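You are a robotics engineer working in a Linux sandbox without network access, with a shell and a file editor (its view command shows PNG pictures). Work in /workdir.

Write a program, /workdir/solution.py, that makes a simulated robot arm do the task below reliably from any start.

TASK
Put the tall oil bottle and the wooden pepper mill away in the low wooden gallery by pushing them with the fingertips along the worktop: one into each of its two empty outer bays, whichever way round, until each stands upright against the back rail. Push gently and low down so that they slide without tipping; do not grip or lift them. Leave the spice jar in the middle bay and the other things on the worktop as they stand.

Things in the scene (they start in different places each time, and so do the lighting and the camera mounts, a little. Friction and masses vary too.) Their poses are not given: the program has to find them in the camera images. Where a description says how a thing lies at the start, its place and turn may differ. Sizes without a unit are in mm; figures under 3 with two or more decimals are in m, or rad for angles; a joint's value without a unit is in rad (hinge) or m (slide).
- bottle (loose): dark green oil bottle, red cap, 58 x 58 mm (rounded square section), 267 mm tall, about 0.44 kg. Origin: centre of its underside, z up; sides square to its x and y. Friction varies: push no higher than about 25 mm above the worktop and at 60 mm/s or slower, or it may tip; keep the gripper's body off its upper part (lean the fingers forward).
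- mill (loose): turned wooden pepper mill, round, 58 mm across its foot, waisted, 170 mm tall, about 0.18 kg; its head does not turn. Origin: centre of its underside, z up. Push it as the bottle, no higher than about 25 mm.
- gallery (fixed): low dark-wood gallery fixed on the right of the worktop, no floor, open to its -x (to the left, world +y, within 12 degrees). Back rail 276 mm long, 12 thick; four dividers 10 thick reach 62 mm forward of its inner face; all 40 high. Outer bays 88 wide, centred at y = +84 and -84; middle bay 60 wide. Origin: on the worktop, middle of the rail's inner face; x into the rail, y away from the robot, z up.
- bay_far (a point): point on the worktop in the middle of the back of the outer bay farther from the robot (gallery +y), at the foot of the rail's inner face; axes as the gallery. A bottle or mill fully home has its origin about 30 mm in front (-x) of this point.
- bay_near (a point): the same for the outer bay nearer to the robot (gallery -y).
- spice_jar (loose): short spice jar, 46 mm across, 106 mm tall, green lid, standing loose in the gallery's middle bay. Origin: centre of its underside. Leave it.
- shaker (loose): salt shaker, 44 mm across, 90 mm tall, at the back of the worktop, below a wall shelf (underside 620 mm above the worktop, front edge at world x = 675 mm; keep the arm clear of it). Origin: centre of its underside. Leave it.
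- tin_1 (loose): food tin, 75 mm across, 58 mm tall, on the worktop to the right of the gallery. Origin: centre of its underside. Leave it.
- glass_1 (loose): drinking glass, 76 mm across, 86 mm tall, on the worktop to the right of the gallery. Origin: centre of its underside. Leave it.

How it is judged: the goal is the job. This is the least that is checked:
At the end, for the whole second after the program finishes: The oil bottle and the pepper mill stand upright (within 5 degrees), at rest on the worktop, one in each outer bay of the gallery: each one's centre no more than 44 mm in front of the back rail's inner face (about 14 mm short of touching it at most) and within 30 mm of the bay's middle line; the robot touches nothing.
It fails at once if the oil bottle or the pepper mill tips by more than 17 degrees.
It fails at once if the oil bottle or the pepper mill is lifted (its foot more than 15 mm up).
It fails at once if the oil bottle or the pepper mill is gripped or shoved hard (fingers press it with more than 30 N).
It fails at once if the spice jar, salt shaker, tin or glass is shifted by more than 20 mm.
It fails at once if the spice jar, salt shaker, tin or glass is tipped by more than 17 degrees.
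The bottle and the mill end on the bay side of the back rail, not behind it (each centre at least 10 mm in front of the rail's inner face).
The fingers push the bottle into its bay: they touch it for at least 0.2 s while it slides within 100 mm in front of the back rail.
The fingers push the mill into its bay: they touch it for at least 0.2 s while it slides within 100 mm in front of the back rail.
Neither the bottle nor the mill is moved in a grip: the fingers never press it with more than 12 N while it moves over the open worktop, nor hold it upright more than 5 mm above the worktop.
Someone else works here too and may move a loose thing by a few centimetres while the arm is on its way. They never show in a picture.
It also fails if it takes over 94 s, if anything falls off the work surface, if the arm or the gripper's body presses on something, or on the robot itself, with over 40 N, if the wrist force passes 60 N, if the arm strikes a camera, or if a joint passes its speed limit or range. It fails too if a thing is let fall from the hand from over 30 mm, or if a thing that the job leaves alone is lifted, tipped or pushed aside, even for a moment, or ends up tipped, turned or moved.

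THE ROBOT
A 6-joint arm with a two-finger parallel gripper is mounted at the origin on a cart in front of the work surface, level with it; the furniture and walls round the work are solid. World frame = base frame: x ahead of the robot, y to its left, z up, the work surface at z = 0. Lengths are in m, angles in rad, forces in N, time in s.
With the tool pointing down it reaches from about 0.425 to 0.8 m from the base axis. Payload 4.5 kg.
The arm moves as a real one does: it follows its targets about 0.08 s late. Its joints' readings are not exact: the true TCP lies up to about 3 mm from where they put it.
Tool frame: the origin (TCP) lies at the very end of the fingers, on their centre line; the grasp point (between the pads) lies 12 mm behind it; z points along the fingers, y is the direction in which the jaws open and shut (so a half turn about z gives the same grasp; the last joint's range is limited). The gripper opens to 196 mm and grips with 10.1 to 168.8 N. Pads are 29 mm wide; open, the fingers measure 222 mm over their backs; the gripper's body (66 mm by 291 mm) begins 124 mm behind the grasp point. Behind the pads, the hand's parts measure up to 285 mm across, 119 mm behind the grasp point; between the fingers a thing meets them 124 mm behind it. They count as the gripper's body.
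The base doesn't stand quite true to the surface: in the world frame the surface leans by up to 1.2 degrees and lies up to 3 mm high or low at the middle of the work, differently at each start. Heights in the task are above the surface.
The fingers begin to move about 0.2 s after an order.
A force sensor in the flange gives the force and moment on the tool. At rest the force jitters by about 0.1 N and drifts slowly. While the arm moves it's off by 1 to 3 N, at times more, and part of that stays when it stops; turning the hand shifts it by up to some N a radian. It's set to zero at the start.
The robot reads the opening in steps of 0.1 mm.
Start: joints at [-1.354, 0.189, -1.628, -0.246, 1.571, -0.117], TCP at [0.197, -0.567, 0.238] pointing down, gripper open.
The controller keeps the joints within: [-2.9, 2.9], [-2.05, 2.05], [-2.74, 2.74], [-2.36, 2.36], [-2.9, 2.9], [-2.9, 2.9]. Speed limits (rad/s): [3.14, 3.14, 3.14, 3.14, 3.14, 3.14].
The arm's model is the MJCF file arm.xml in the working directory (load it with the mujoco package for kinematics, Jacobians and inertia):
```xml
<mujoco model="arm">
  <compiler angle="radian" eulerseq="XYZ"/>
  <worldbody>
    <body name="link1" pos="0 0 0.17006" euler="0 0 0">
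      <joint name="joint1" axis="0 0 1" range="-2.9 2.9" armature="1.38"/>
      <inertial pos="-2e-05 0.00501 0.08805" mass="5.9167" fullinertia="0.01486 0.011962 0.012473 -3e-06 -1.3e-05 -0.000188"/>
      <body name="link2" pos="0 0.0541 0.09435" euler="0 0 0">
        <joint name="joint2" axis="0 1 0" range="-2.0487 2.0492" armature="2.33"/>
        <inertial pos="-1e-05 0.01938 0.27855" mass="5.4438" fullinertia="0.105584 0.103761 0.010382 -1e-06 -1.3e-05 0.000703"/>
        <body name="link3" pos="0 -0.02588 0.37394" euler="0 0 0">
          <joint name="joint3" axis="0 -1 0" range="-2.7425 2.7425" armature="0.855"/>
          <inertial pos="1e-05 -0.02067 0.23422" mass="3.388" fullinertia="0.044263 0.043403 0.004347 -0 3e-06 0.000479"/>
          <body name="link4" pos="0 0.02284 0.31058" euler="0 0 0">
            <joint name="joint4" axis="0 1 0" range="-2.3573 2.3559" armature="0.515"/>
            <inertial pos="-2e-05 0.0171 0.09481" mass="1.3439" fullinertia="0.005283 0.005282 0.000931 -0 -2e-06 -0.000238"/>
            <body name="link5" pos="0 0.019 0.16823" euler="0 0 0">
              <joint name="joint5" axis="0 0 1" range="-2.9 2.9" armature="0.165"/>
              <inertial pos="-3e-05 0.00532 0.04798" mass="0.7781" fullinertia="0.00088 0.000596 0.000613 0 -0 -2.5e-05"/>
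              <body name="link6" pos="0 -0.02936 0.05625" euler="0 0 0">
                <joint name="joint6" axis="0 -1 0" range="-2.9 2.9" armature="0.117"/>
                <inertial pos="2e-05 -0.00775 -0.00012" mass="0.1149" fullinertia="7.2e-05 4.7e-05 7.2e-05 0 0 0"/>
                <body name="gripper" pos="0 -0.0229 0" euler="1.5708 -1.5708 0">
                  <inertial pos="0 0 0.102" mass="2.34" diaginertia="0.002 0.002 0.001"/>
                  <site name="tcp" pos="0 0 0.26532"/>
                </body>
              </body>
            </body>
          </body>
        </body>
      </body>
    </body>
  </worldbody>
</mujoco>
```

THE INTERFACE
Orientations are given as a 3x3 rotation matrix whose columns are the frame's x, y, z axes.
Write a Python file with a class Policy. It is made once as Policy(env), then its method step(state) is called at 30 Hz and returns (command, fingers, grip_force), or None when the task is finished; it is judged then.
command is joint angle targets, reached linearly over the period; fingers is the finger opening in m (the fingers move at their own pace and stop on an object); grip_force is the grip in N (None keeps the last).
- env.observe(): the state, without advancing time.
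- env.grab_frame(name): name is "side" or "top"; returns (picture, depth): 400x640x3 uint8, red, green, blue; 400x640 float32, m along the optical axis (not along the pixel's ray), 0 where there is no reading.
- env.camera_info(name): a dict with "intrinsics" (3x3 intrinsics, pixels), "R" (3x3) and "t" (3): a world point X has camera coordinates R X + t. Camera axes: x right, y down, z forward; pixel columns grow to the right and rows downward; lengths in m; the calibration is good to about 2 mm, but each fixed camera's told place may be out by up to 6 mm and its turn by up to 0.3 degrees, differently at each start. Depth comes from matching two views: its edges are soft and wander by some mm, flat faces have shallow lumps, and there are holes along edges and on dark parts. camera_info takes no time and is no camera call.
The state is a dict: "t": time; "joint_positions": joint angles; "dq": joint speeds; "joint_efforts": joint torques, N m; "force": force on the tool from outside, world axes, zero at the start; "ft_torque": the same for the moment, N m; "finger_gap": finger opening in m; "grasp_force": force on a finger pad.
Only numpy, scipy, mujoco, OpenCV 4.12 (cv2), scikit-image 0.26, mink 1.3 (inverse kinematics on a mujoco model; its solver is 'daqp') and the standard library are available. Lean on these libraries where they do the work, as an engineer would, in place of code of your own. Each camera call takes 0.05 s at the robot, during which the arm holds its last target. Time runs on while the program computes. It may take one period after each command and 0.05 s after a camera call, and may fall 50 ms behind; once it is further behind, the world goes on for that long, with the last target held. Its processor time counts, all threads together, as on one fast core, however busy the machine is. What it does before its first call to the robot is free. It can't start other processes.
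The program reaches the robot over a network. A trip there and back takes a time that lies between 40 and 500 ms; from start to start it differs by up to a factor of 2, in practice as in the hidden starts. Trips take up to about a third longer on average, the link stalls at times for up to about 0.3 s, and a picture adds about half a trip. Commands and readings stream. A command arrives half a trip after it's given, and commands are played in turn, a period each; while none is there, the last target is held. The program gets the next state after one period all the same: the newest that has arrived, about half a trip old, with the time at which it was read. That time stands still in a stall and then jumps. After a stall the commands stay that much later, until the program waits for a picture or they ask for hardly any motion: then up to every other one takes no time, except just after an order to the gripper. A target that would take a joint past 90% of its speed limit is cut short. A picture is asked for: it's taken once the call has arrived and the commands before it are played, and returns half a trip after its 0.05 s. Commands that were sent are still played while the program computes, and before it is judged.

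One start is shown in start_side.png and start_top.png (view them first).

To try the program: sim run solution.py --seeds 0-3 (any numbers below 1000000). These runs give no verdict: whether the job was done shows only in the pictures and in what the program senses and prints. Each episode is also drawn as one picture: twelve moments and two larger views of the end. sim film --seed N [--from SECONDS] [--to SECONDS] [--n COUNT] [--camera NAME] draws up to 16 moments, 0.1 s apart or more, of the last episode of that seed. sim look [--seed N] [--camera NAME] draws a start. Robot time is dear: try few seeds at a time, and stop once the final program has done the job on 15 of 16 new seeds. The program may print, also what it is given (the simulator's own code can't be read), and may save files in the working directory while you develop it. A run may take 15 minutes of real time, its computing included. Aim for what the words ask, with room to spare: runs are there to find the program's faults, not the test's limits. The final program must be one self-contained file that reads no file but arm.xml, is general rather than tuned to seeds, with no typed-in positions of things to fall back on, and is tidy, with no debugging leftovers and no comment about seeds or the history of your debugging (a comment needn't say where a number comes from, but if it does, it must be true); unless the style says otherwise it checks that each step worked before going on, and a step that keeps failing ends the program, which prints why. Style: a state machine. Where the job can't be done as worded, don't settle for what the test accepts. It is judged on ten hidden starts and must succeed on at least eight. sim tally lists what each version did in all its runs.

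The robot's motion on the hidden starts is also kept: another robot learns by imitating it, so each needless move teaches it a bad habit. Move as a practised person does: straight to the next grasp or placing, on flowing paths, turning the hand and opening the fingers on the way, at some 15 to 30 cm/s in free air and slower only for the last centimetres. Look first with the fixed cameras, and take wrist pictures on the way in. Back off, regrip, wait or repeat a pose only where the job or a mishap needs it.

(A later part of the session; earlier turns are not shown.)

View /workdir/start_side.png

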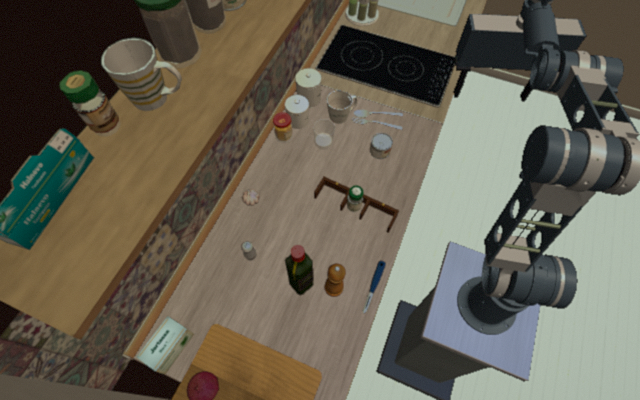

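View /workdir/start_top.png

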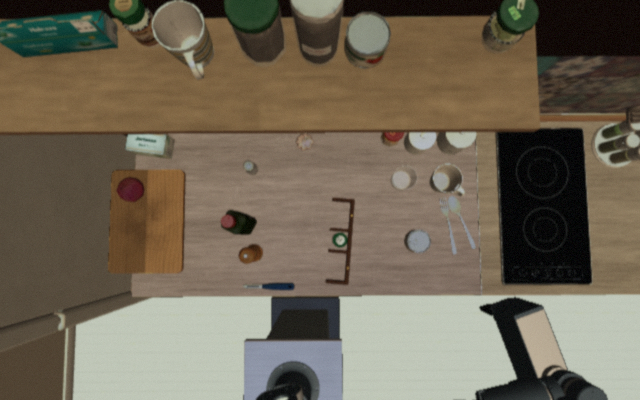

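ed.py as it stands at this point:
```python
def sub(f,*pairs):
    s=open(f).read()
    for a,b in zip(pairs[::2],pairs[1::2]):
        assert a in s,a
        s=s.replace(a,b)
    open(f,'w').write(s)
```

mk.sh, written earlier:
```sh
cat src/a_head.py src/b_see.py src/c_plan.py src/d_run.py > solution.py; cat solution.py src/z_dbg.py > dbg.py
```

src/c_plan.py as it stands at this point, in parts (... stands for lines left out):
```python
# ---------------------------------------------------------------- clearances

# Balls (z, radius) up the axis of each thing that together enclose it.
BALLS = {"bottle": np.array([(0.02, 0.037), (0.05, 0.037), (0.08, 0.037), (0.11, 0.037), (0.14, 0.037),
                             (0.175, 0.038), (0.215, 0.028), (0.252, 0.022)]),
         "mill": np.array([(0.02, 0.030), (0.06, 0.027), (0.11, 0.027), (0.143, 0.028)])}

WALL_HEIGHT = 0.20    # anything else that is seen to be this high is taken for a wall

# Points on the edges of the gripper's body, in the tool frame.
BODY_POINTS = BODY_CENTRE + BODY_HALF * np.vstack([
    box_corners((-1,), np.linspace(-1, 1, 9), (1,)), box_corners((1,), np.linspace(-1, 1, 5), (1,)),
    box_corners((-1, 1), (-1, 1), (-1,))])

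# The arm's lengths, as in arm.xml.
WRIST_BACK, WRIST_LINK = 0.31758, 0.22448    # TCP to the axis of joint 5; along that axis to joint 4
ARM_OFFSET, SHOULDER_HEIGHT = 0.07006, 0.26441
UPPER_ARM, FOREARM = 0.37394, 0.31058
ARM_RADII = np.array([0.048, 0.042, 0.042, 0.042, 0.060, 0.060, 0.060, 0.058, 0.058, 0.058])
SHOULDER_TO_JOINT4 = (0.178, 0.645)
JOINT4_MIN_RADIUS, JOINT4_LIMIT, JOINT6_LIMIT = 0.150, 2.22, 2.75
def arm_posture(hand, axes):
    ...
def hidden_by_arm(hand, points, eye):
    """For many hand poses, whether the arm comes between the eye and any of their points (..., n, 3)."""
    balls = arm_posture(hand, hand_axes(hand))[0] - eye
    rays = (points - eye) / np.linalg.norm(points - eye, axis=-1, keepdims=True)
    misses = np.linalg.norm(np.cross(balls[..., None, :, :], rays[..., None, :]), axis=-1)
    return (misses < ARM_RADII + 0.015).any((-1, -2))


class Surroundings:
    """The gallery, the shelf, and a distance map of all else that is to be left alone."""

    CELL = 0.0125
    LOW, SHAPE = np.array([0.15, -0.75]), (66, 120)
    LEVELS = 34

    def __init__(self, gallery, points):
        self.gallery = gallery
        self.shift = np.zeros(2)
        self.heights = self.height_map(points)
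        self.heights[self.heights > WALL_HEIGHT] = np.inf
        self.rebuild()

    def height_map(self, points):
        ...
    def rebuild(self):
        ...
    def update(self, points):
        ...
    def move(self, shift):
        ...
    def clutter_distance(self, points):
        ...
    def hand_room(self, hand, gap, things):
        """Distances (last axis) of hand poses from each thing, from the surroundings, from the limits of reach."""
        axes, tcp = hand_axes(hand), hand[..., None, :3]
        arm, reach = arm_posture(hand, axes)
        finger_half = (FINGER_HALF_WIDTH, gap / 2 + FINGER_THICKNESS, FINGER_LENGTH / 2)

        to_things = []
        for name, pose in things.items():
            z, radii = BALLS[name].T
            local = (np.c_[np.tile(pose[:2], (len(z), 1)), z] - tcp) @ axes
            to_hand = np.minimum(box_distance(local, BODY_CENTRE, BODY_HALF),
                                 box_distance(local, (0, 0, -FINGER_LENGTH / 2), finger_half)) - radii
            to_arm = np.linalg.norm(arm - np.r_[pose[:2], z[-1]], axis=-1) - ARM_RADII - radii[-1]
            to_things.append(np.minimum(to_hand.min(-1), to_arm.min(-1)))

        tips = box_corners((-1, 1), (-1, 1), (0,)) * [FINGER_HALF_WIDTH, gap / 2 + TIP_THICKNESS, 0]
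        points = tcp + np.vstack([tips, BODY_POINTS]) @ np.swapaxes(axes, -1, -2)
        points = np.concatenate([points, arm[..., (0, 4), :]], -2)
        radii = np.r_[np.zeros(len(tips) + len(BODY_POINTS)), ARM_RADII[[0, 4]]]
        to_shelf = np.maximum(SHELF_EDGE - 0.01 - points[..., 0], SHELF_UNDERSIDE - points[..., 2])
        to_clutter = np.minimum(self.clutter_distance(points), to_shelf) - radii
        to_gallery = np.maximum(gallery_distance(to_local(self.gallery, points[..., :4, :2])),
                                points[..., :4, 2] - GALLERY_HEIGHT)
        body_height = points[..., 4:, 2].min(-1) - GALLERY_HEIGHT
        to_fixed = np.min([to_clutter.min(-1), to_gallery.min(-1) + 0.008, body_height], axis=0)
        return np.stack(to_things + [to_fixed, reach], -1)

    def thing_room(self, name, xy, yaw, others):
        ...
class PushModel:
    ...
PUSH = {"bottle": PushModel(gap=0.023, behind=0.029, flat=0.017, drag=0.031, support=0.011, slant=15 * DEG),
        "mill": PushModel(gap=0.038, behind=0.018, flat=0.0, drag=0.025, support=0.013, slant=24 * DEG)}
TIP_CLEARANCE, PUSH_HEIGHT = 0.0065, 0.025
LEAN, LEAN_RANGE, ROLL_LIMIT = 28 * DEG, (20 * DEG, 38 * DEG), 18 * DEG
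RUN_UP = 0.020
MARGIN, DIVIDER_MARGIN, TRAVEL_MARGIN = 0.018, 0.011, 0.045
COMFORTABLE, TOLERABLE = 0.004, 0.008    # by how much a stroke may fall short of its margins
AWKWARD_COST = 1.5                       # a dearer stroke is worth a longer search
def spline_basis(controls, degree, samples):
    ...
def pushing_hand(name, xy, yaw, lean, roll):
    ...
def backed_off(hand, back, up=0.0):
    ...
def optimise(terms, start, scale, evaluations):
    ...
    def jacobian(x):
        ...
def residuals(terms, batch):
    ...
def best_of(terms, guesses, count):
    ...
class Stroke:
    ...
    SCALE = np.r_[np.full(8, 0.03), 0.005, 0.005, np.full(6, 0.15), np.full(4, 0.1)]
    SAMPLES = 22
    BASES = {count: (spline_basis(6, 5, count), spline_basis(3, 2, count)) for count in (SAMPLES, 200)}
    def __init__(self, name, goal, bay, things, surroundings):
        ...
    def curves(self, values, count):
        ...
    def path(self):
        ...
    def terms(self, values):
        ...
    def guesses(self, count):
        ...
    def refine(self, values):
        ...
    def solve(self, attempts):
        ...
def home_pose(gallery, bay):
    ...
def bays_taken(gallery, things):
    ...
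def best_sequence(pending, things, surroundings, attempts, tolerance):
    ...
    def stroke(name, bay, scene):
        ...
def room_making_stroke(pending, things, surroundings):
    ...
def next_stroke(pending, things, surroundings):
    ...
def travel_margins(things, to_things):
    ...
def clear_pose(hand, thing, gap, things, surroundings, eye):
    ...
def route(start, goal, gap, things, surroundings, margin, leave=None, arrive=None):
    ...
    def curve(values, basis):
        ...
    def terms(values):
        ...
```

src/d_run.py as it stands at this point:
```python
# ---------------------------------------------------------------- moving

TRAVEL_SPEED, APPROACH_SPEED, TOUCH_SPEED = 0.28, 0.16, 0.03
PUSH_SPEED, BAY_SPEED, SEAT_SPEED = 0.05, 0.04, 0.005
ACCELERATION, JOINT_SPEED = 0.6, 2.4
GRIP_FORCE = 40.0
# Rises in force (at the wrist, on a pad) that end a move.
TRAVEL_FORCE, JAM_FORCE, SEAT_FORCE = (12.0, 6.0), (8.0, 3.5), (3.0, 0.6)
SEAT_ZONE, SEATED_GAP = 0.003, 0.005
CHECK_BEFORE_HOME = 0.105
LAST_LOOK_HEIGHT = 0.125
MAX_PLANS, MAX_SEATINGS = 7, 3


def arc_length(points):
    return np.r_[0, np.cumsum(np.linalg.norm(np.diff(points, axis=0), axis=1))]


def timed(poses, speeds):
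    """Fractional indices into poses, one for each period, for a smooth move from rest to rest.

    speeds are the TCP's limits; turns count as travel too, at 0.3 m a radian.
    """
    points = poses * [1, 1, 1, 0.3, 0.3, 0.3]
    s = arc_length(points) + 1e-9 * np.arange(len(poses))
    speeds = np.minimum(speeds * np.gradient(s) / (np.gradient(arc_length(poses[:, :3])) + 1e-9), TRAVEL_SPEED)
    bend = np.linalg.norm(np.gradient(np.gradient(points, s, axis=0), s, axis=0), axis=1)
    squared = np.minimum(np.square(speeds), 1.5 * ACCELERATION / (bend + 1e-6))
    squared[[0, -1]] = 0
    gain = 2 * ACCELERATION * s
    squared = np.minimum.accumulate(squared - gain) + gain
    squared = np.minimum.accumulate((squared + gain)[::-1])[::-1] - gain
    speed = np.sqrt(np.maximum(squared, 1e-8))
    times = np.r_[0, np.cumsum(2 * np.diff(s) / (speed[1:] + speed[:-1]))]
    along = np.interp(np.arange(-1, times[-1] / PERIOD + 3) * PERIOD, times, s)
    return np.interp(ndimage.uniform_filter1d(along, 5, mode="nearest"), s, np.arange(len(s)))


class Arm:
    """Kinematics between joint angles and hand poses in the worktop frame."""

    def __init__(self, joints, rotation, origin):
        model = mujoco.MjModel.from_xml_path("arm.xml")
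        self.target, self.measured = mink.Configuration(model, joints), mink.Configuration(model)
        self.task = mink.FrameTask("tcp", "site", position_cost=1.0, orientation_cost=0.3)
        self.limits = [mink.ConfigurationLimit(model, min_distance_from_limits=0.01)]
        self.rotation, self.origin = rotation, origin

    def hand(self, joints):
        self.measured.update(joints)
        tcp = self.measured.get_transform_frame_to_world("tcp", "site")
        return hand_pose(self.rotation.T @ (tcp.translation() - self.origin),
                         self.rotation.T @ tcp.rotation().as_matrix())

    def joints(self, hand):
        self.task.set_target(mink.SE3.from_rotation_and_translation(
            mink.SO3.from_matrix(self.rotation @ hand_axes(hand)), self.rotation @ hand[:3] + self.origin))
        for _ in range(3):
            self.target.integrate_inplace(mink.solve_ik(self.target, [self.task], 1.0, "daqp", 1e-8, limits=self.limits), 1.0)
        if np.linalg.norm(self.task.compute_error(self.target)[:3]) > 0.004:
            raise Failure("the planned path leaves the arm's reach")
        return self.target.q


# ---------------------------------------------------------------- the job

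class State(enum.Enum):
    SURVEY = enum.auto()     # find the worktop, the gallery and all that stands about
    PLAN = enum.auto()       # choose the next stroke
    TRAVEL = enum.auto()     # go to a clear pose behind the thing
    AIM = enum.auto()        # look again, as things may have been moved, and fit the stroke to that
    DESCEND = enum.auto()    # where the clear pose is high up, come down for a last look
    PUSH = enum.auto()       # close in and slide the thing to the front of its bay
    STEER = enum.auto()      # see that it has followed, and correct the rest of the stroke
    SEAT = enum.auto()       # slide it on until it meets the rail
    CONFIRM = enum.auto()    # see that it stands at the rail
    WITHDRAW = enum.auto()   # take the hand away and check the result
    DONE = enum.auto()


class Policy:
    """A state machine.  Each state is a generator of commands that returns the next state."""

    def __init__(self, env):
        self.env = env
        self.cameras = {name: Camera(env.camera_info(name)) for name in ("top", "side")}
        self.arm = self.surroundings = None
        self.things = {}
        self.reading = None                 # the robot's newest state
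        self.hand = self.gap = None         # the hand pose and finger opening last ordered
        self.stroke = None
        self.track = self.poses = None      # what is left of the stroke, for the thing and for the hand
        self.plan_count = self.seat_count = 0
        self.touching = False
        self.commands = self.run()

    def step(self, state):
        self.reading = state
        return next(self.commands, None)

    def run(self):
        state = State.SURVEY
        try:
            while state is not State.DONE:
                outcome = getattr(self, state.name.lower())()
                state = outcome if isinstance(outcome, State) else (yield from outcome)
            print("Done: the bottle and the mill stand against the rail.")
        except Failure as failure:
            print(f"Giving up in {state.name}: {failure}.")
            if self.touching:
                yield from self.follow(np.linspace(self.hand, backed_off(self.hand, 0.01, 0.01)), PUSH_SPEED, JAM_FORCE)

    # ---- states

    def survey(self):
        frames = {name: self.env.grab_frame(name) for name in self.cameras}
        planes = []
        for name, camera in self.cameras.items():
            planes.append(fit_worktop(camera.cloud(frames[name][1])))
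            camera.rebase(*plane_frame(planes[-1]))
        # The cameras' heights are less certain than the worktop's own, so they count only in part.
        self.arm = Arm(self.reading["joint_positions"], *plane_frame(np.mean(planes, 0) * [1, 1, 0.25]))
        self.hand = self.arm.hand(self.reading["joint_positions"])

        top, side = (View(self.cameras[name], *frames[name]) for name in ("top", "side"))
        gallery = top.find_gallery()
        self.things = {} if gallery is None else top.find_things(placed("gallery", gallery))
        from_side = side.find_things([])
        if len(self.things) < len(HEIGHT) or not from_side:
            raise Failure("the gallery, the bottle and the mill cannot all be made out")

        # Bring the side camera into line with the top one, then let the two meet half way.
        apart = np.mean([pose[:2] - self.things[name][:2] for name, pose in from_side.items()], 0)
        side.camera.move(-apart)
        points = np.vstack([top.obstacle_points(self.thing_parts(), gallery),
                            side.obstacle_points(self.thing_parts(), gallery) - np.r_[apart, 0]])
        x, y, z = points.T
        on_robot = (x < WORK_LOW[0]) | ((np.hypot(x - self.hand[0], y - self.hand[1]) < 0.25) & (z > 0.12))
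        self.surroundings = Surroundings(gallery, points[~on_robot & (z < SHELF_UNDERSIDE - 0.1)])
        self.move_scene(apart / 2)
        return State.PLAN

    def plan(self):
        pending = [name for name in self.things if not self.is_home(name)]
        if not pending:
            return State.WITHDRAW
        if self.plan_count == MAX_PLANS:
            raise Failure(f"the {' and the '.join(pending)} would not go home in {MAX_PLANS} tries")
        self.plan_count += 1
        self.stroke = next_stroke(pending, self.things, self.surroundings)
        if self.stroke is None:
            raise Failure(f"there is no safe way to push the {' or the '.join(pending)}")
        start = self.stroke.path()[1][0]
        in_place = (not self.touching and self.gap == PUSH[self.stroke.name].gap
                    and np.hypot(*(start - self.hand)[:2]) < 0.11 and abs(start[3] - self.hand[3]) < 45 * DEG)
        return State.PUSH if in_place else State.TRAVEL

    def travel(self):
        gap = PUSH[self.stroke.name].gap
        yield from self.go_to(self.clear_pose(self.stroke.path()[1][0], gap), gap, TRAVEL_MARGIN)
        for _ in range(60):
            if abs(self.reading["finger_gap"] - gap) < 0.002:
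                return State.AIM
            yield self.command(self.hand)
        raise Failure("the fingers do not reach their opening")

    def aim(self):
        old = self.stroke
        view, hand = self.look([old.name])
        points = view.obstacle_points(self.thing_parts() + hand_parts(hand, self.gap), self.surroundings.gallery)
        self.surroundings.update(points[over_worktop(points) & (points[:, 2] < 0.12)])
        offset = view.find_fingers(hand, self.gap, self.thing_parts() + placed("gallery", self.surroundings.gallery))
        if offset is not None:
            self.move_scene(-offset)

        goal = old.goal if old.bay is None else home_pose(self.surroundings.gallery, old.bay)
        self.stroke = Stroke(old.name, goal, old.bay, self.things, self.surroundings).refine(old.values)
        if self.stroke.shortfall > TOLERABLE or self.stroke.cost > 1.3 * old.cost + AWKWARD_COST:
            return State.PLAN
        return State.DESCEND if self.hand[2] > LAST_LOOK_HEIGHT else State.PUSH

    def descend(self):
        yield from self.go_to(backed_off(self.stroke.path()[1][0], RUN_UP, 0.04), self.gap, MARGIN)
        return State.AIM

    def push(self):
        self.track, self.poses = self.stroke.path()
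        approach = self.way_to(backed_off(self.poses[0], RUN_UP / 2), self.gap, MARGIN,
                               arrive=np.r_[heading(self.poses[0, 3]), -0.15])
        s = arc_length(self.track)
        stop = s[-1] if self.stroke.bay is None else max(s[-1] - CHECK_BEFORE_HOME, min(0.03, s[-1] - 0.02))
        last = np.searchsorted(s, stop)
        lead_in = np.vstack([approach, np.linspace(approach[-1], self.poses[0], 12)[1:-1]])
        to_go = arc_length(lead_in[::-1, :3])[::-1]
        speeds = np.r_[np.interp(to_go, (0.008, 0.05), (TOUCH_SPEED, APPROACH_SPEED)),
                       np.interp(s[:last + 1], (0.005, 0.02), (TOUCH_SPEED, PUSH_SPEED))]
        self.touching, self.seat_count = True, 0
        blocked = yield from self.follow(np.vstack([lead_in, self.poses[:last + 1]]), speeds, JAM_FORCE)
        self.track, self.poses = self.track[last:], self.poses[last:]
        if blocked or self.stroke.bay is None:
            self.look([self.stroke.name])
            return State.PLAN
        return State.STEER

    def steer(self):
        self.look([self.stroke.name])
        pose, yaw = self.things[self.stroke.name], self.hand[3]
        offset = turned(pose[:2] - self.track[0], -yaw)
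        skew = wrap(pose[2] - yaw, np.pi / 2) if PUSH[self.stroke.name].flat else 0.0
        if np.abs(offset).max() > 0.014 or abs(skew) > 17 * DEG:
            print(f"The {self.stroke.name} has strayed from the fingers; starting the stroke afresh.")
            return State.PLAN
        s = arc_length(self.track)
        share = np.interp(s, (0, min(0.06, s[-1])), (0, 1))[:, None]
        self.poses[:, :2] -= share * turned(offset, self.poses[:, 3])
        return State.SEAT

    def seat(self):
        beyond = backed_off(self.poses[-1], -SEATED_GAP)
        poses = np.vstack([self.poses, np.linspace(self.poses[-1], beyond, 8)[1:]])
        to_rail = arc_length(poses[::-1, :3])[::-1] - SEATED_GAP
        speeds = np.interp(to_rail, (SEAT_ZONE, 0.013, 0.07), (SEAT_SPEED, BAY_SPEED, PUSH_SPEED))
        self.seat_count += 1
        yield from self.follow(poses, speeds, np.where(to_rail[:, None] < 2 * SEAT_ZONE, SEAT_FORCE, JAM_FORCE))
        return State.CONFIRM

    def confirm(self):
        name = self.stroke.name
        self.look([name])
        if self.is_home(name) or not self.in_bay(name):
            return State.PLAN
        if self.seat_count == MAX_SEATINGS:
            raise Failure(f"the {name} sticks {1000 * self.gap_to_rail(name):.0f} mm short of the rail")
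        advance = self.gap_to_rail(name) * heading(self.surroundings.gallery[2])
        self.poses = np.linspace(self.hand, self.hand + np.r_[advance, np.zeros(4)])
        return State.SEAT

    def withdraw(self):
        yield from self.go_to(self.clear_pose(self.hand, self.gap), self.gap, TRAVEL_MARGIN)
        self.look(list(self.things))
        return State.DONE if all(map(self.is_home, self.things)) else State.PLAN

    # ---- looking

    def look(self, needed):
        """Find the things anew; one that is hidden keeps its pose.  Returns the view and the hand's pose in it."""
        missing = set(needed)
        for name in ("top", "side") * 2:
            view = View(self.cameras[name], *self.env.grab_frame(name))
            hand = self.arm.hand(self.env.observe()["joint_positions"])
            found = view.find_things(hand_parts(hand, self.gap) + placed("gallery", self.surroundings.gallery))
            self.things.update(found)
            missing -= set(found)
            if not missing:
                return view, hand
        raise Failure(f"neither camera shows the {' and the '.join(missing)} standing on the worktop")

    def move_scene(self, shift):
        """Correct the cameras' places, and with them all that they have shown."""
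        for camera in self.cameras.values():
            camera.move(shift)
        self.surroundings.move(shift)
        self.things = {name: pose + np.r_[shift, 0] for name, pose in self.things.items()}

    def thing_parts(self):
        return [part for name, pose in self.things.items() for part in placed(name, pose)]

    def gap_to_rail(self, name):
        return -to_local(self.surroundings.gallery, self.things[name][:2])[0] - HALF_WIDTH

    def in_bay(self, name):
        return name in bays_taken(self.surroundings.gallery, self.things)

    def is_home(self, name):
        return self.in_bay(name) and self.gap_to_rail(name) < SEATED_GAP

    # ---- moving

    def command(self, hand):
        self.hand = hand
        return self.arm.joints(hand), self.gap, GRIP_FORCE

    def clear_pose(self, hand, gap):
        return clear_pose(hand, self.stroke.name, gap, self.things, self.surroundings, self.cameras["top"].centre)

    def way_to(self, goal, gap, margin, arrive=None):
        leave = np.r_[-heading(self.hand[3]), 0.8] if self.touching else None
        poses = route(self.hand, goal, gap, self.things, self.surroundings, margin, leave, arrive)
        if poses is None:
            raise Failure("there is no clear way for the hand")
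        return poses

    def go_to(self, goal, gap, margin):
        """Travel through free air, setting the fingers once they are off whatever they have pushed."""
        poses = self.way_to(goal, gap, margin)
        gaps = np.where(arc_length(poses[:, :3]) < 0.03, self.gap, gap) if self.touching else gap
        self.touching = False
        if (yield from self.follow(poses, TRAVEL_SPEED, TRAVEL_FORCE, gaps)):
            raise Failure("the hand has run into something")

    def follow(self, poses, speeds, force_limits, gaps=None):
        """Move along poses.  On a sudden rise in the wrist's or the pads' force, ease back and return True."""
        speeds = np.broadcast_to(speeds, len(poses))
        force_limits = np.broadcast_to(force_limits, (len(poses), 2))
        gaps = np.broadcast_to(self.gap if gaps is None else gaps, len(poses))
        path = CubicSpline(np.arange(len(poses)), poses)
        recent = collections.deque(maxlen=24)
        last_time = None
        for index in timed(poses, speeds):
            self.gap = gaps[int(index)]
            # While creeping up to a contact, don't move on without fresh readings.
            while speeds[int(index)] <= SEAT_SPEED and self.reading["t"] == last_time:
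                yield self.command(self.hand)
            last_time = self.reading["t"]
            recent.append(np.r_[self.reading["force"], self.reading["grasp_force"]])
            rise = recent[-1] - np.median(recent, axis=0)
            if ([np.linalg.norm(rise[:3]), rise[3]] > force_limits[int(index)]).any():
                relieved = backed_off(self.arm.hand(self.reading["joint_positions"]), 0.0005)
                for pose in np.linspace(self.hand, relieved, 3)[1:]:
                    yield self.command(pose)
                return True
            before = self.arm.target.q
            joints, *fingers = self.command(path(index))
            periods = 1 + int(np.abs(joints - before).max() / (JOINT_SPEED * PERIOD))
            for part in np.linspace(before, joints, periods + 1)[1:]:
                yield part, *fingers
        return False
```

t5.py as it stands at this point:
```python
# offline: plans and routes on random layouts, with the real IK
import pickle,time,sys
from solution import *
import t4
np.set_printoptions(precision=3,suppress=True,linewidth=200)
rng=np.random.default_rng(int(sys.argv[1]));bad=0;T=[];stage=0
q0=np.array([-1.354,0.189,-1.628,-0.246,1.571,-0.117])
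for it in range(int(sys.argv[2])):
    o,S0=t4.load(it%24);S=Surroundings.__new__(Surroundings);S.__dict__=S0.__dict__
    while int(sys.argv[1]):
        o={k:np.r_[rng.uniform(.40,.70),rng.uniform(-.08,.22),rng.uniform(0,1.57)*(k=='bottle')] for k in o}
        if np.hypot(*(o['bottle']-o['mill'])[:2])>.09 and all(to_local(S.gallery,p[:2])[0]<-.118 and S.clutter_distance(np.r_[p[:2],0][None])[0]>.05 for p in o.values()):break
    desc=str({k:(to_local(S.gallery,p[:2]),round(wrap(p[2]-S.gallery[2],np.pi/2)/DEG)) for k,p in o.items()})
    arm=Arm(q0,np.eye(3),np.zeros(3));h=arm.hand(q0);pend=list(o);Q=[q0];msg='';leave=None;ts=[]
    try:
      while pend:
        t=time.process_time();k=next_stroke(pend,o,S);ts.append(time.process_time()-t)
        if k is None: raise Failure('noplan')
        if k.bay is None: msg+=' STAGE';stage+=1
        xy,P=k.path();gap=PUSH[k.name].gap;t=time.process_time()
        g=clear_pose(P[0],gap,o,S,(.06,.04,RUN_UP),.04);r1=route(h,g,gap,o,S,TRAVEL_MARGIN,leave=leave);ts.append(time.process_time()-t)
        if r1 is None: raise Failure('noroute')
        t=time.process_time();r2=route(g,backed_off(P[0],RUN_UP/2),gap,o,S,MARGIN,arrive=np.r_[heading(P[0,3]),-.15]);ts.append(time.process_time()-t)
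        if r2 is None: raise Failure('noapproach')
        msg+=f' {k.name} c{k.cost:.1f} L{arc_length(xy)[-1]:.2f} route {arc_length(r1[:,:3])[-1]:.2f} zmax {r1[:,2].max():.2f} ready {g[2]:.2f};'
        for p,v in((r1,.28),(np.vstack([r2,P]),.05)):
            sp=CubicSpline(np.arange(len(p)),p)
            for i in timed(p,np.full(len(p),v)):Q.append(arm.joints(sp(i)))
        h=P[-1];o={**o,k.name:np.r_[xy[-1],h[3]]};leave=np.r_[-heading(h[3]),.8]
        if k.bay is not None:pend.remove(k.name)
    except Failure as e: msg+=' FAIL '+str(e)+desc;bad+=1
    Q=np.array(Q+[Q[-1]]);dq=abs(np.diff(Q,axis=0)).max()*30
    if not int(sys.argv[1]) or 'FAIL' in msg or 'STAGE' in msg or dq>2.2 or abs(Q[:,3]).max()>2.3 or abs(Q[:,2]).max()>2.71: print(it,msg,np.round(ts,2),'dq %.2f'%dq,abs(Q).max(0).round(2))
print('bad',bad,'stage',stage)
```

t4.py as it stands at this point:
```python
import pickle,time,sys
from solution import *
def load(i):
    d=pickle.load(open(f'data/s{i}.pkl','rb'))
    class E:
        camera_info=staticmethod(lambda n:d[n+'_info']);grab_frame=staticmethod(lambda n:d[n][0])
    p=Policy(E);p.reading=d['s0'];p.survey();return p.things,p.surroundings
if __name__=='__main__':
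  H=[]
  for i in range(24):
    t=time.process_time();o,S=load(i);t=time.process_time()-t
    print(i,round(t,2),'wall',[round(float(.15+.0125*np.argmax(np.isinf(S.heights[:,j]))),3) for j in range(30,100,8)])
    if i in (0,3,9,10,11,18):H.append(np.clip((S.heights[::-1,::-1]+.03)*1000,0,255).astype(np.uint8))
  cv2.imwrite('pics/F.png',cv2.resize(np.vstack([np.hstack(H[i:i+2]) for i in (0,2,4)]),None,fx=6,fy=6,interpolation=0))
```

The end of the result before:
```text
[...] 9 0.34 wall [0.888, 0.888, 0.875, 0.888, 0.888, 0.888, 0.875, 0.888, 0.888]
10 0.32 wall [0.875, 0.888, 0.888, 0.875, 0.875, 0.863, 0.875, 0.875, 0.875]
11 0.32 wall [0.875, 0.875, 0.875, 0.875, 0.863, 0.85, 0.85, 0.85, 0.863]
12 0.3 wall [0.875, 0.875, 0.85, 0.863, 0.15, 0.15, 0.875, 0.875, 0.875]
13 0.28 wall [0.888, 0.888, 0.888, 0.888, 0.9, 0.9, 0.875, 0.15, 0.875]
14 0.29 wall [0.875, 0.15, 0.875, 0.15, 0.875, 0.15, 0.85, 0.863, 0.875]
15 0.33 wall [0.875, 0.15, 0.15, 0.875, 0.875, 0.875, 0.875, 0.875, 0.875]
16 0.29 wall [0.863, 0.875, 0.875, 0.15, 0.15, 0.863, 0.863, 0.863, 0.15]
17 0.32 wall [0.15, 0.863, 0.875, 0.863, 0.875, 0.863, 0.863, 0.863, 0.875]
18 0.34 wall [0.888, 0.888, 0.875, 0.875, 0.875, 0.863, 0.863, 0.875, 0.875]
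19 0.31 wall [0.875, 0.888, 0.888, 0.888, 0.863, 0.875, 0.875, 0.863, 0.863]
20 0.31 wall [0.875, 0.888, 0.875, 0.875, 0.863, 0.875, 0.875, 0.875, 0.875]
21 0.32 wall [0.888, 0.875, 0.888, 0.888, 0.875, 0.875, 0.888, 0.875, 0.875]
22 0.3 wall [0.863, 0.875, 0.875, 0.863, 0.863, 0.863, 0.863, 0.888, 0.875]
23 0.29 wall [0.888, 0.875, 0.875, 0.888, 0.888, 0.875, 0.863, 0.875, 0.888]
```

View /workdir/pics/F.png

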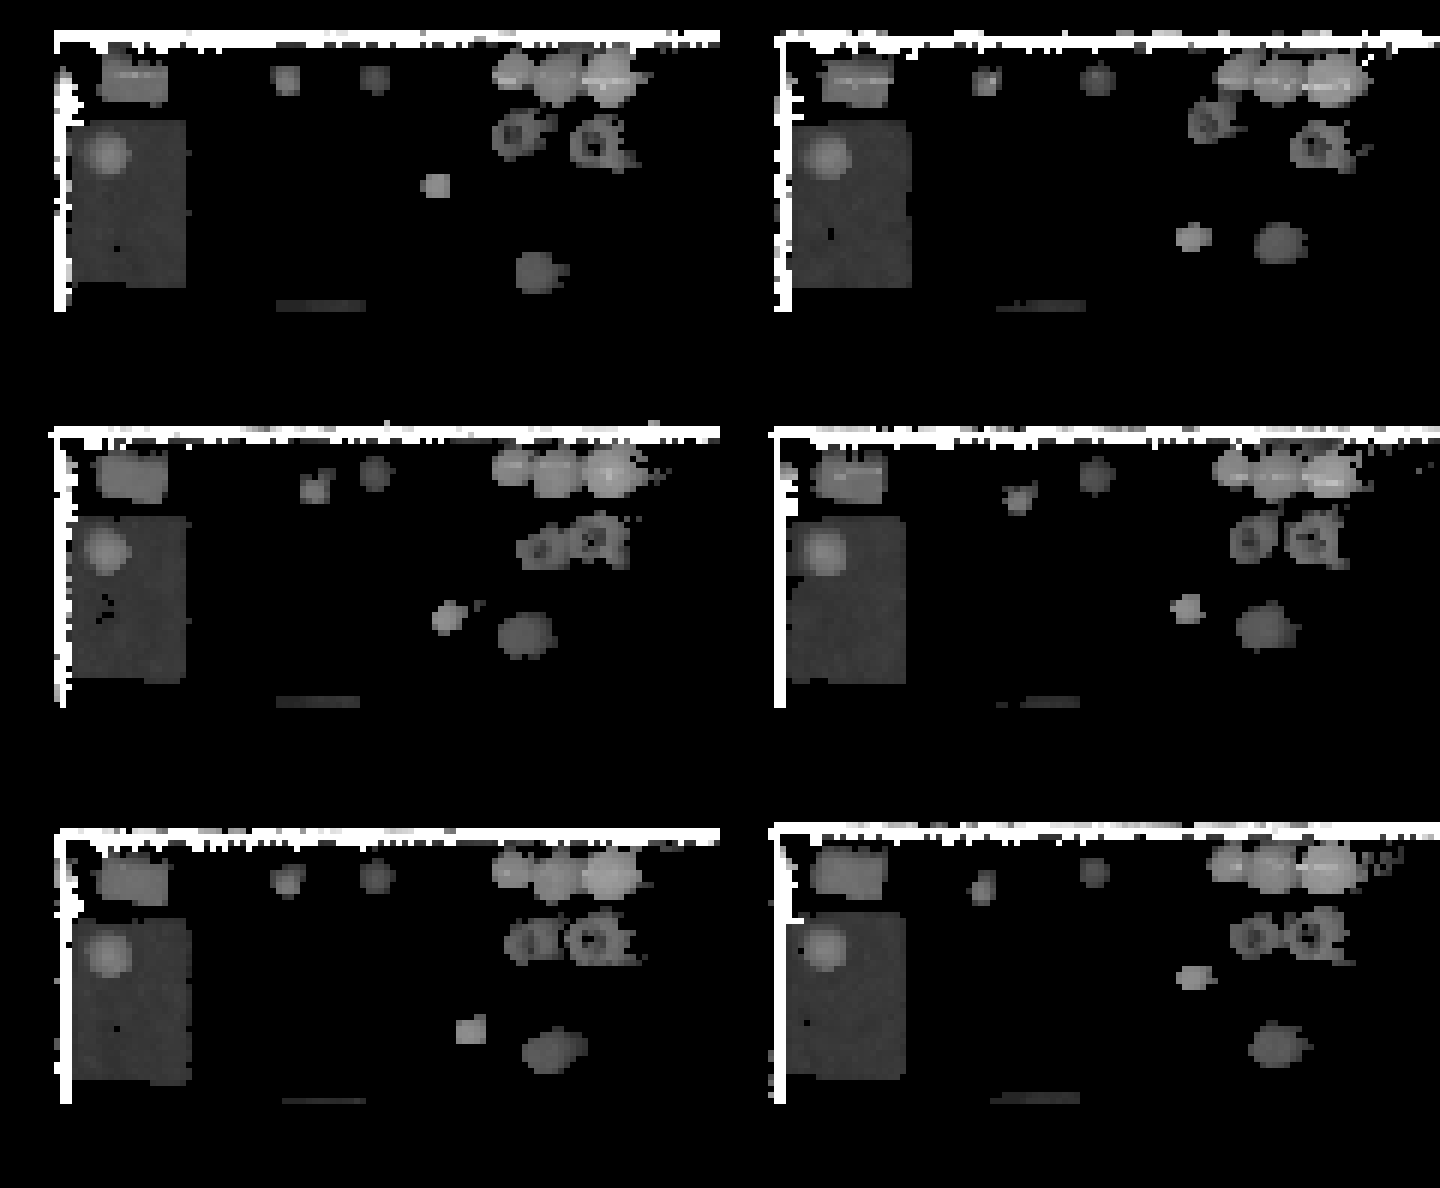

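```bash
cd /workdir; export OMP_NUM_THREADS=1 OPENBLAS_NUM_THREADS=1; python - <<'E'
from ed import sub
sub('src/c_plan.py',
"WALL_HEIGHT = 0.20    # anything else that is seen to be this high is taken for a wall\n\n","",
"The gallery, the shelf, and a","The gallery, the shelf, the walls, and a",
"        self.heights[self.heights > WALL_HEIGHT] = np.inf\n",'''        # The x of the back wall and the y of the left one, from the high points beyond the work.
        high = points[points[:, 2] > 0.16]
        beyond = [high[high[:, i] > WORK_HIGH[i] + 0.05, i] for i in (0, 1)]
        if min(map(len, beyond)) < 50:
            raise Failure("the walls round the worktop cannot be seen")
        self.walls = np.array([np.percentile(wall, 25) for wall in beyond])
''',
"        to_clutter = np.minimum(self.clutter_distance(points), to_shelf) - radii","        to_walls = (self.walls + self.shift - points[..., :2]).min(-1)\n        to_clutter = np.min([self.clutter_distance(points), to_shelf, to_walls], axis=0) - radii")
sub('src/d_run.py',
'''        self.cameras = {name: Camera(env.camera_info(name)) for name in ("top", "side")}
        self.arm = self.surroundings = None''','''        self.cameras = self.arm = self.surroundings = None''',
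'''        frames = {name''','''        self.survey_count += 1
        self.cameras = {name: Camera(self.env.camera_info(name)) for name in ("top", "side")}
        frames = {name''',
'''        from_side = side.find_things([])
        if len(self.things) < len(HEIGHT) or not from_side:
            raise''','''        if len(self.things) < len(HEIGHT):
            if self.survey_count < MAX_SURVEYS:
                return State.SURVEY
            raise''',
'''        apart = np.mean([pose[:2] - self.things[name][:2] for name, pose in from_side.items()], 0)
''','''        shifts = [pose[:2] - self.things[name][:2] for name, pose in side.find_things([]).items()]
        apart = np.mean(shifts, 0) if shifts else np.zeros(2)
''',"self.plan_count = self.seat_count = 0","self.survey_count = self.plan_count = self.seat_count = 0","MAX_PLANS, MAX_SEATINGS = 7, 3","MAX_SURVEYS, MAX_PLANS, MAX_SEATINGS = 3, 7, 3")
sub('t5.py',"g=clear_pose(P[0],gap,o,S,(.06,.04,RUN_UP),.04)","g=clear_pose(P[0],k.name,gap,o,S,np.array([.48,-.09,1.35]))","ready {g[2]:.2f}","ready {g[2]:.2f} turn {(g[3]-P[0,3])/DEG:.0f} yaw {P[0,3]/DEG+90:.0f}")
sub('t4.py',"'wall',[round(float(.15+.0125*np.argmax(np.isinf(S.heights[:,j]))),3) for j in range(30,100,8)]","S.walls.round(3),end='; '")
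E
sh mk.sh; python t4.py; echo; python t5.py 0 24 > l0 & for s in 1 2 3; do python t5.py $s 72 > l$s & done; wait; cat l0 l1 l2 l3 | cut -c1-250
```

```text
0 0.38 [0.889 0.609]; 1 0.34 [0.884 0.612]; 2 0.33 [0.889 0.61 ]; 3 0.35 [0.887 0.608]; 4 0.32 [0.881 0.612]; 5 0.32 [0.884 0.607]; 6 0.32 [0.886 0.608]; 7 0.3 [0.886 0.611]; 8 0.32 [0.886 0.602]; 9 0.33 [0.889 0.61 ]; 10 0.31 [0.887 0.612]; 11 0.3 [0.876 0.605]; 12 0.33 [0.884 0.615]; 13 0.32 [0.894 0.611]; 14 0.34 [0.885 0.616]; 15 0.32 [0.888 0.612]; 16 0.36 [0.882 0.61 ]; 17 0.3 [0.881 0.614]; 18 0.35 [0.89  0.616]; 19 0.33 [0.889 0.615]; 20 0.31 [0.884 0.602]; 21 0.32 [0.893 0.607]; 22 0.32 [0.884 0.607]; 23 0.31 [0.885 0.606]; 
0  bottle c0.4 L0.16 route 0.68 zmax 0.24 ready 0.08 turn 0 yaw 63; mill c0.8 L0.34 route 0.62 zmax 0.22 ready 0.05 turn 0 yaw -5; [0.64 0.09 0.11 0.04 0.14 0.11] dq 1.15 [1.35 0.84 2.64 2.19 1.62 2.28]
1  bottle c1.0 L0.31 route 1.04 zmax 0.33 ready 0.06 turn 0 yaw 27; mill c0.8 L0.33 route 0.55 zmax 0.13 ready 0.05 turn 0 yaw -7; [0.62 0.12 0.13 0.05 0.17 0.14] dq 1.63 [1.35 0.78 2.65 2.03 1.6  2.22]
2  bottle c0.2 L0.18 route 0.94 zmax 0.24 ready 0.05 turn 0 yaw -9; mill c0.3 L0.22 route 0.53 zmax 0.19 ready 0.05 turn 0 yaw 6; [0.48 0.14 0.13 0.04 0.18 0.14] dq 1.01 [1.35 0.74 2.43 1.23 1.57 2.1 ]
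3  mill c0.3 L0.18 route 0.77 zmax 0.24 ready 0.05 turn 0 yaw -29; bottle c1.3 L0.42 route 0.69 zmax 0.15 ready 0.07 turn 14 yaw -32; [0.64 0.09 0.1  0.07 0.1  0.18] dq 1.54 [1.35 0.91 2.65 1.76 1.57 2.57]
4  mill c0.6 L0.21 route 0.78 zmax 0.24 ready 0.20 turn 16 yaw -50; bottle c1.2 L0.38 route 0.55 zmax 0.21 ready 0.05 turn 0 yaw 33; [2.19 0.11 0.1  0.06 0.17 0.09] dq 1.00 [1.35 0.8  2.36 1.52 1.57 2.52]
5  bottle c0.3 L0.18 route 0.91 zmax 0.30 ready 0.09 turn -6 yaw 11; mill c0.8 L0.34 route 0.59 zmax 0.21 ready 0.05 turn 0 yaw -8; [0.58 0.11 0.08 0.04 0.15 0.15] dq 0.84 [1.35 0.58 2.64 1.57 1.57 2.41]
6  mill c0.2 L0.18 route 0.73 zmax 0.24 ready 0.11 turn 0 yaw -15; bottle c1.4 L0.44 route 0.56 zmax 0.10 ready 0.05 turn 0 yaw 32; [0.76 0.12 0.09 0.06 0.15 0.09] dq 1.11 [1.35 0.68 2.63 1.71 1.57 2.08]
7  bottle c3.9 L0.16 route 0.93 zmax 0.32 ready 0.06 turn 0 yaw 5; mill c0.5 L0.26 route 0.42 zmax 0.14 ready 0.05 turn 0 yaw 8; [2.26 0.14 0.11 0.04 0.15 0.12] dq 1.46 [1.35 0.83 2.59 2.21 1.62 1.86]
8  bottle c1.0 L0.32 route 0.95 zmax 0.34 ready 0.09 turn 44 yaw -49; mill c1.2 L0.41 route 0.65 zmax 0.22 ready 0.05 turn 0 yaw 21; [0.66 0.13 0.1  0.04 0.13 0.13] dq 1.26 [1.35 0.69 2.65 1.87 1.57 2.42]
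9  bottle c2.8 L0.19 route 0.80 zmax 0.32 ready 0.19 turn 55 yaw -63; mill c0.7 L0.29 route 0.51 zmax 0.22 ready 0.06 turn 0 yaw 38; [2.42 0.12 0.11 0.06 0.13 0.1 ] dq 1.49 [1.35 0.79 2.65 2.05 1.57 2.5 ]
10  mill c1.5 L0.35 route 0.98 zmax 0.25 ready 0.05 turn 7 yaw -25; bottle c0.9 L0.35 route 0.71 zmax 0.22 ready 0.05 turn 0 yaw 31; [0.67 0.15 0.11 0.08 0.18 0.1 ] dq 1.03 [1.35 0.68 2.59 1.45 1.57 2.24]
11  bottle c1.8 L0.42 route 1.08 zmax 0.29 ready 0.06 turn 14 yaw -45; mill c0.9 L0.34 route 0.49 zmax 0.13 ready 0.05 turn 0 yaw -1; [0.63 0.16 0.11 0.04 0.16 0.14] dq 1.36 [1.35 0.87 2.65 1.47 1.57 2.75]
12  bottle c0.7 L0.25 route 0.93 zmax 0.35 ready 0.09 turn 0 yaw -35; mill c1.0 L0.37 route 0.54 zmax 0.10 ready 0.05 turn 9 yaw -19; [0.82 0.15 0.09 0.07 0.14 0.18] dq 1.37 [1.35 0.83 2.65 1.64 1.61 2.46]
13  mill c0.6 L0.26 route 0.96 zmax 0.26 ready 0.06 turn 0 yaw -10; bottle c0.8 L0.34 route 0.64 zmax 0.19 ready 0.05 turn 0 yaw 10; [0.56 0.08 0.15 0.04 0.16 0.13] dq 0.86 [1.35 0.76 2.39 1.34 1.57 2.1 ]
14  mill c0.7 L0.26 route 0.97 zmax 0.27 ready 0.10 turn 17 yaw -13; bottle c0.7 L0.32 route 0.61 zmax 0.22 ready 0.05 turn 0 yaw 5; [0.7  0.12 0.15 0.07 0.17 0.13] dq 0.99 [1.35 0.85 2.65 1.61 1.58 2.39]
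15  mill c0.7 L0.27 route 0.94 zmax 0.24 ready 0.06 turn 0 yaw -3; bottle c1.2 L0.39 route 0.78 zmax 0.21 ready 0.05 turn 0 yaw 56; [0.62 0.11 0.13 0.1  0.15 0.11] dq 1.00 [1.35 0.77 2.65 1.69 1.57 1.9 ]
16  mill c0.2 L0.16 route 0.87 zmax 0.24 ready 0.06 turn 0 yaw -20; bottle c0.7 L0.32 route 0.65 zmax 0.23 ready 0.05 turn 0 yaw -2; [0.6  0.1  0.1  0.05 0.13 0.1 ] dq 1.06 [1.35 0.62 2.65 1.51 1.57 2.32]
17  bottle c0.4 L0.14 route 0.82 zmax 0.27 ready 0.09 turn 17 yaw -45; mill c1.2 L0.40 route 0.60 zmax 0.22 ready 0.05 turn 0 yaw 21; [0.53 0.15 0.09 0.06 0.14 0.11] dq 1.16 [1.35 0.67 2.65 1.72 1.57 2.32]
18  bottle c2.2 L0.37 route 1.01 zmax 0.35 ready 0.05 turn -28 yaw 61; mill c1.1 L0.39 route 0.63 zmax 0.22 ready 0.05 turn 0 yaw -20; [2.12 0.15 0.1  0.04 0.15 0.09] dq 1.34 [1.35 0.87 2.64 2.2  1.71 2.39]
19  bottle c0.5 L0.26 route 1.01 zmax 0.24 ready 0.05 turn 0 yaw 36; mill c1.0 L0.23 route 0.37 zmax 0.07 ready 0.06 turn 0 yaw 5; [0.58 0.12 0.1  0.11 0.1  0.08] dq 1.02 [1.35 0.82 2.37 1.2  1.57 2.58]
20  mill c0.4 L0.23 route 0.89 zmax 0.32 ready 0.06 turn 0 yaw -13; bottle c0.5 L0.24 route 0.45 zmax 0.09 ready 0.05 turn 0 yaw 4; [0.65 0.11 0.13 0.16 0.13 0.14] dq 1.59 [1.35 0.7  2.65 1.7  1.57 2.32]
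21  mill c6.2 L0.21 route 0.94 zmax 0.25 ready 0.06 turn 0 yaw -32; bottle c0.7 L0.14 route 0.32 zmax 0.09 ready 0.05 turn 0 yaw -14; [1.91 0.09 0.13 0.08 0.15 0.15] dq 2.25 [1.35 0.89 2.64 2.25 1.57 2.6 ]
22  bottle c0.5 L0.14 route 0.98 zmax 0.34 ready 0.06 turn 0 yaw -41; mill c0.1 L0.09 route 0.31 zmax 0.10 ready 0.05 turn 0 yaw -7; [0.44 0.12 0.1  0.04 0.15 0.13] dq 1.83 [1.35 0.74 2.65 1.96 1.59 2.65]
23  bottle c1.0 L0.31 route 0.84 zmax 0.31 ready 0.10 turn 0 yaw 57; mill c1.1 L0.37 route 0.58 zmax 0.22 ready 0.05 turn 9 yaw -31; [0.67 0.17 0.07 0.09 0.15 0.17] dq 1.53 [1.35 0.85 2.64 2.22 1.57 2.47]
bad 0 stage 0
14  STAGE mill c0.6 L0.09 route 0.78 zmax 0.27 ready 0.05 turn -21 yaw 62; bottle c1.5 L0.33 route 0.38 zmax 0.09 ready 0.09 turn 69 yaw -77; mill c0.3 L0.11 route 0.36 zmax 0.08 ready 0.05 turn 61 yaw -67; [8.22 0.15 0.07 0.7  0.18 0.18 0.13 0.13 0.
16  FAIL noplan{'bottle': (array([-0.255,  0.207]), 30), 'mill': (array([-0.17 ,  0.176]), 4)} [8.01] dq 0.00 [1.35 0.19 1.63 0.25 1.57 0.12]
22  STAGE bottle c0.3 L0.10 route 0.93 zmax 0.29 ready 0.06 turn -35 yaw 92; mill c2.5 L0.19 route 0.23 zmax 0.19 ready 0.19 turn 0 yaw 62; bottle c0.7 L0.31 route 0.70 zmax 0.27 ready 0.05 turn 0 yaw -21; [7.   0.18 0.11 2.31 0.13 0.12 0.07 0.18 0.1
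39  FAIL noplan{'bottle': (array([-0.147, -0.103]), -22), 'mill': (array([-0.133, -0.198]), 10)} [9.] dq 0.00 [1.35 0.19 1.63 0.25 1.57 0.12]
44  STAGE bottle c0.2 L0.10 route 0.96 zmax 0.31 ready 0.07 turn 0 yaw -41; mill c2.8 L0.16 route 0.15 zmax 0.06 ready 0.06 turn 0 yaw -0; bottle c0.2 L0.15 route 0.33 zmax 0.08 ready 0.06 turn 0 yaw -9; [6.8  0.12 0.13 0.65 0.09 0.17 0.12 0.14 0.16]
45  STAGE mill c0.1 L0.10 route 0.90 zmax 0.26 ready 0.05 turn 39 yaw -58; bottle c2.0 L0.32 route 0.36 zmax 0.06 ready 0.06 turn 0 yaw 37; mill c0.0 L0.07 route 0.19 zmax 0.05 ready 0.05 turn 0 yaw -21; [6.34 0.09 0.1  0.69 0.13 0.09 0.07 0.17 0.1 ]
48  STAGE mill c0.2 L0.04 route 0.87 zmax 0.29 ready 0.06 turn 0 yaw -14; bottle c3.8 L0.21 route 0.23 zmax 0.05 ready 0.05 turn 0 yaw -18; mill c0.3 L0.14 route 0.44 zmax 0.11 ready 0.06 turn 0 yaw 28; [7.91 0.12 0.11 2.25 0.15 0.09 0.08 0.19 0.15] 
49  STAGE mill c0.0 L0.04 route 0.94 zmax 0.25 ready 0.05 turn 0 yaw -8; bottle c2.4 L0.26 route 0.10 zmax 0.07 ready 0.07 turn 7 yaw -7; mill c0.6 L0.28 route 0.47 zmax 0.18 ready 0.05 turn 0 yaw 35; [6.45 0.14 0.14 2.5  0.15 0.19 0.13 0.18 0.13] dq
62  STAGE mill c0.0 L0.04 route 1.00 zmax 0.27 ready 0.05 turn 24 yaw -51; bottle c2.7 L0.22 route 0.21 zmax 0.21 ready 0.21 turn 33 yaw -33; mill c0.5 L0.27 route 0.43 zmax 0.15 ready 0.05 turn 0 yaw 28; [6.77 0.13 0.15 2.73 0.19 0.15 0.06 0.22 0.14
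bad 2 stage 7
50  STAGE mill c13.5 L0.04 route 0.80 zmax 0.24 ready 0.24 turn 17 yaw -52; bottle c2.3 L0.42 route 0.38 zmax 0.10 ready 0.05 turn 0 yaw 27; mill c0.3 L0.19 route 0.47 zmax 0.13 ready 0.05 turn 0 yaw 13; [7.22 0.13 0.13 2.21 0.14 0.12 0.06 0.18 0.13]
53  FAIL noplan{'bottle': (array([-0.141,  0.113]), -37), 'mill': (array([-0.287,  0.192]), 5)} [10.12] dq 0.00 [1.35 0.19 1.63 0.25 1.57 0.12]
57  FAIL noroute{'bottle': (array([-0.248,  0.151]), -2), 'mill': (array([-0.127,  0.107]), -6)} [0.69 0.8 ] dq 0.00 [1.35 0.19 1.63 0.25 1.57 0.12]
bad 2 stage 1
0  FAIL noplan{'bottle': (array([-0.15, -0.18]), -7), 'mill': (array([-0.137, -0.026]), 11)} [8.11] dq 0.00 [1.35 0.19 1.63 0.25 1.57 0.12]
1  STAGE mill c0.2 L0.10 route 0.86 zmax 0.25 ready 0.06 turn 0 yaw -28; bottle c1.4 L0.15 route 0.23 zmax 0.07 ready 0.05 turn 0 yaw -17; mill c0.2 L0.16 route 0.34 zmax 0.06 ready 0.06 turn 0 yaw -1; [7.74 0.09 0.1  0.58 0.15 0.09 0.15 0.13 0.11] d
14  STAGE mill c1.5 L0.06 route 0.81 zmax 0.28 ready 0.05 turn -16 yaw 50; bottle c2.1 L0.34 route 0.38 zmax 0.15 ready 0.07 turn 72 yaw -81; mill c0.2 L0.10 route 0.39 zmax 0.11 ready 0.05 turn 19 yaw -39; [8.4  0.12 0.12 0.68 0.17 0.16 0.06 0.12 0.
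21  FAIL noplan{'bottle': (array([-0.156, -0.183]), -11), 'mill': (array([-0.255,  0.009]), 9)} [11.8] dq 0.00 [1.35 0.19 1.63 0.25 1.57 0.12]
38  FAIL noplan{'bottle': (array([-0.144,  0.19 ]), -4), 'mill': (array([-0.194,  0.051]), -8)} [9.1] dq 0.00 [1.35 0.19 1.63 0.25 1.57 0.12]
48  FAIL noplan{'bottle': (array([-0.231,  0.017]), -34), 'mill': (array([-0.163, -0.071]), 11)} [8.86] dq 0.00 [1.35 0.19 1.63 0.25 1.57 0.12]
64  FAIL noroute{'bottle': (array([-0.149,  0.117]), 5), 'mill': (array([-0.225,  0.172]), 4)} [2.81 1.04] dq 0.00 [1.35 0.19 1.63 0.25 1.57 0.12]
bad 5 stage 2
```

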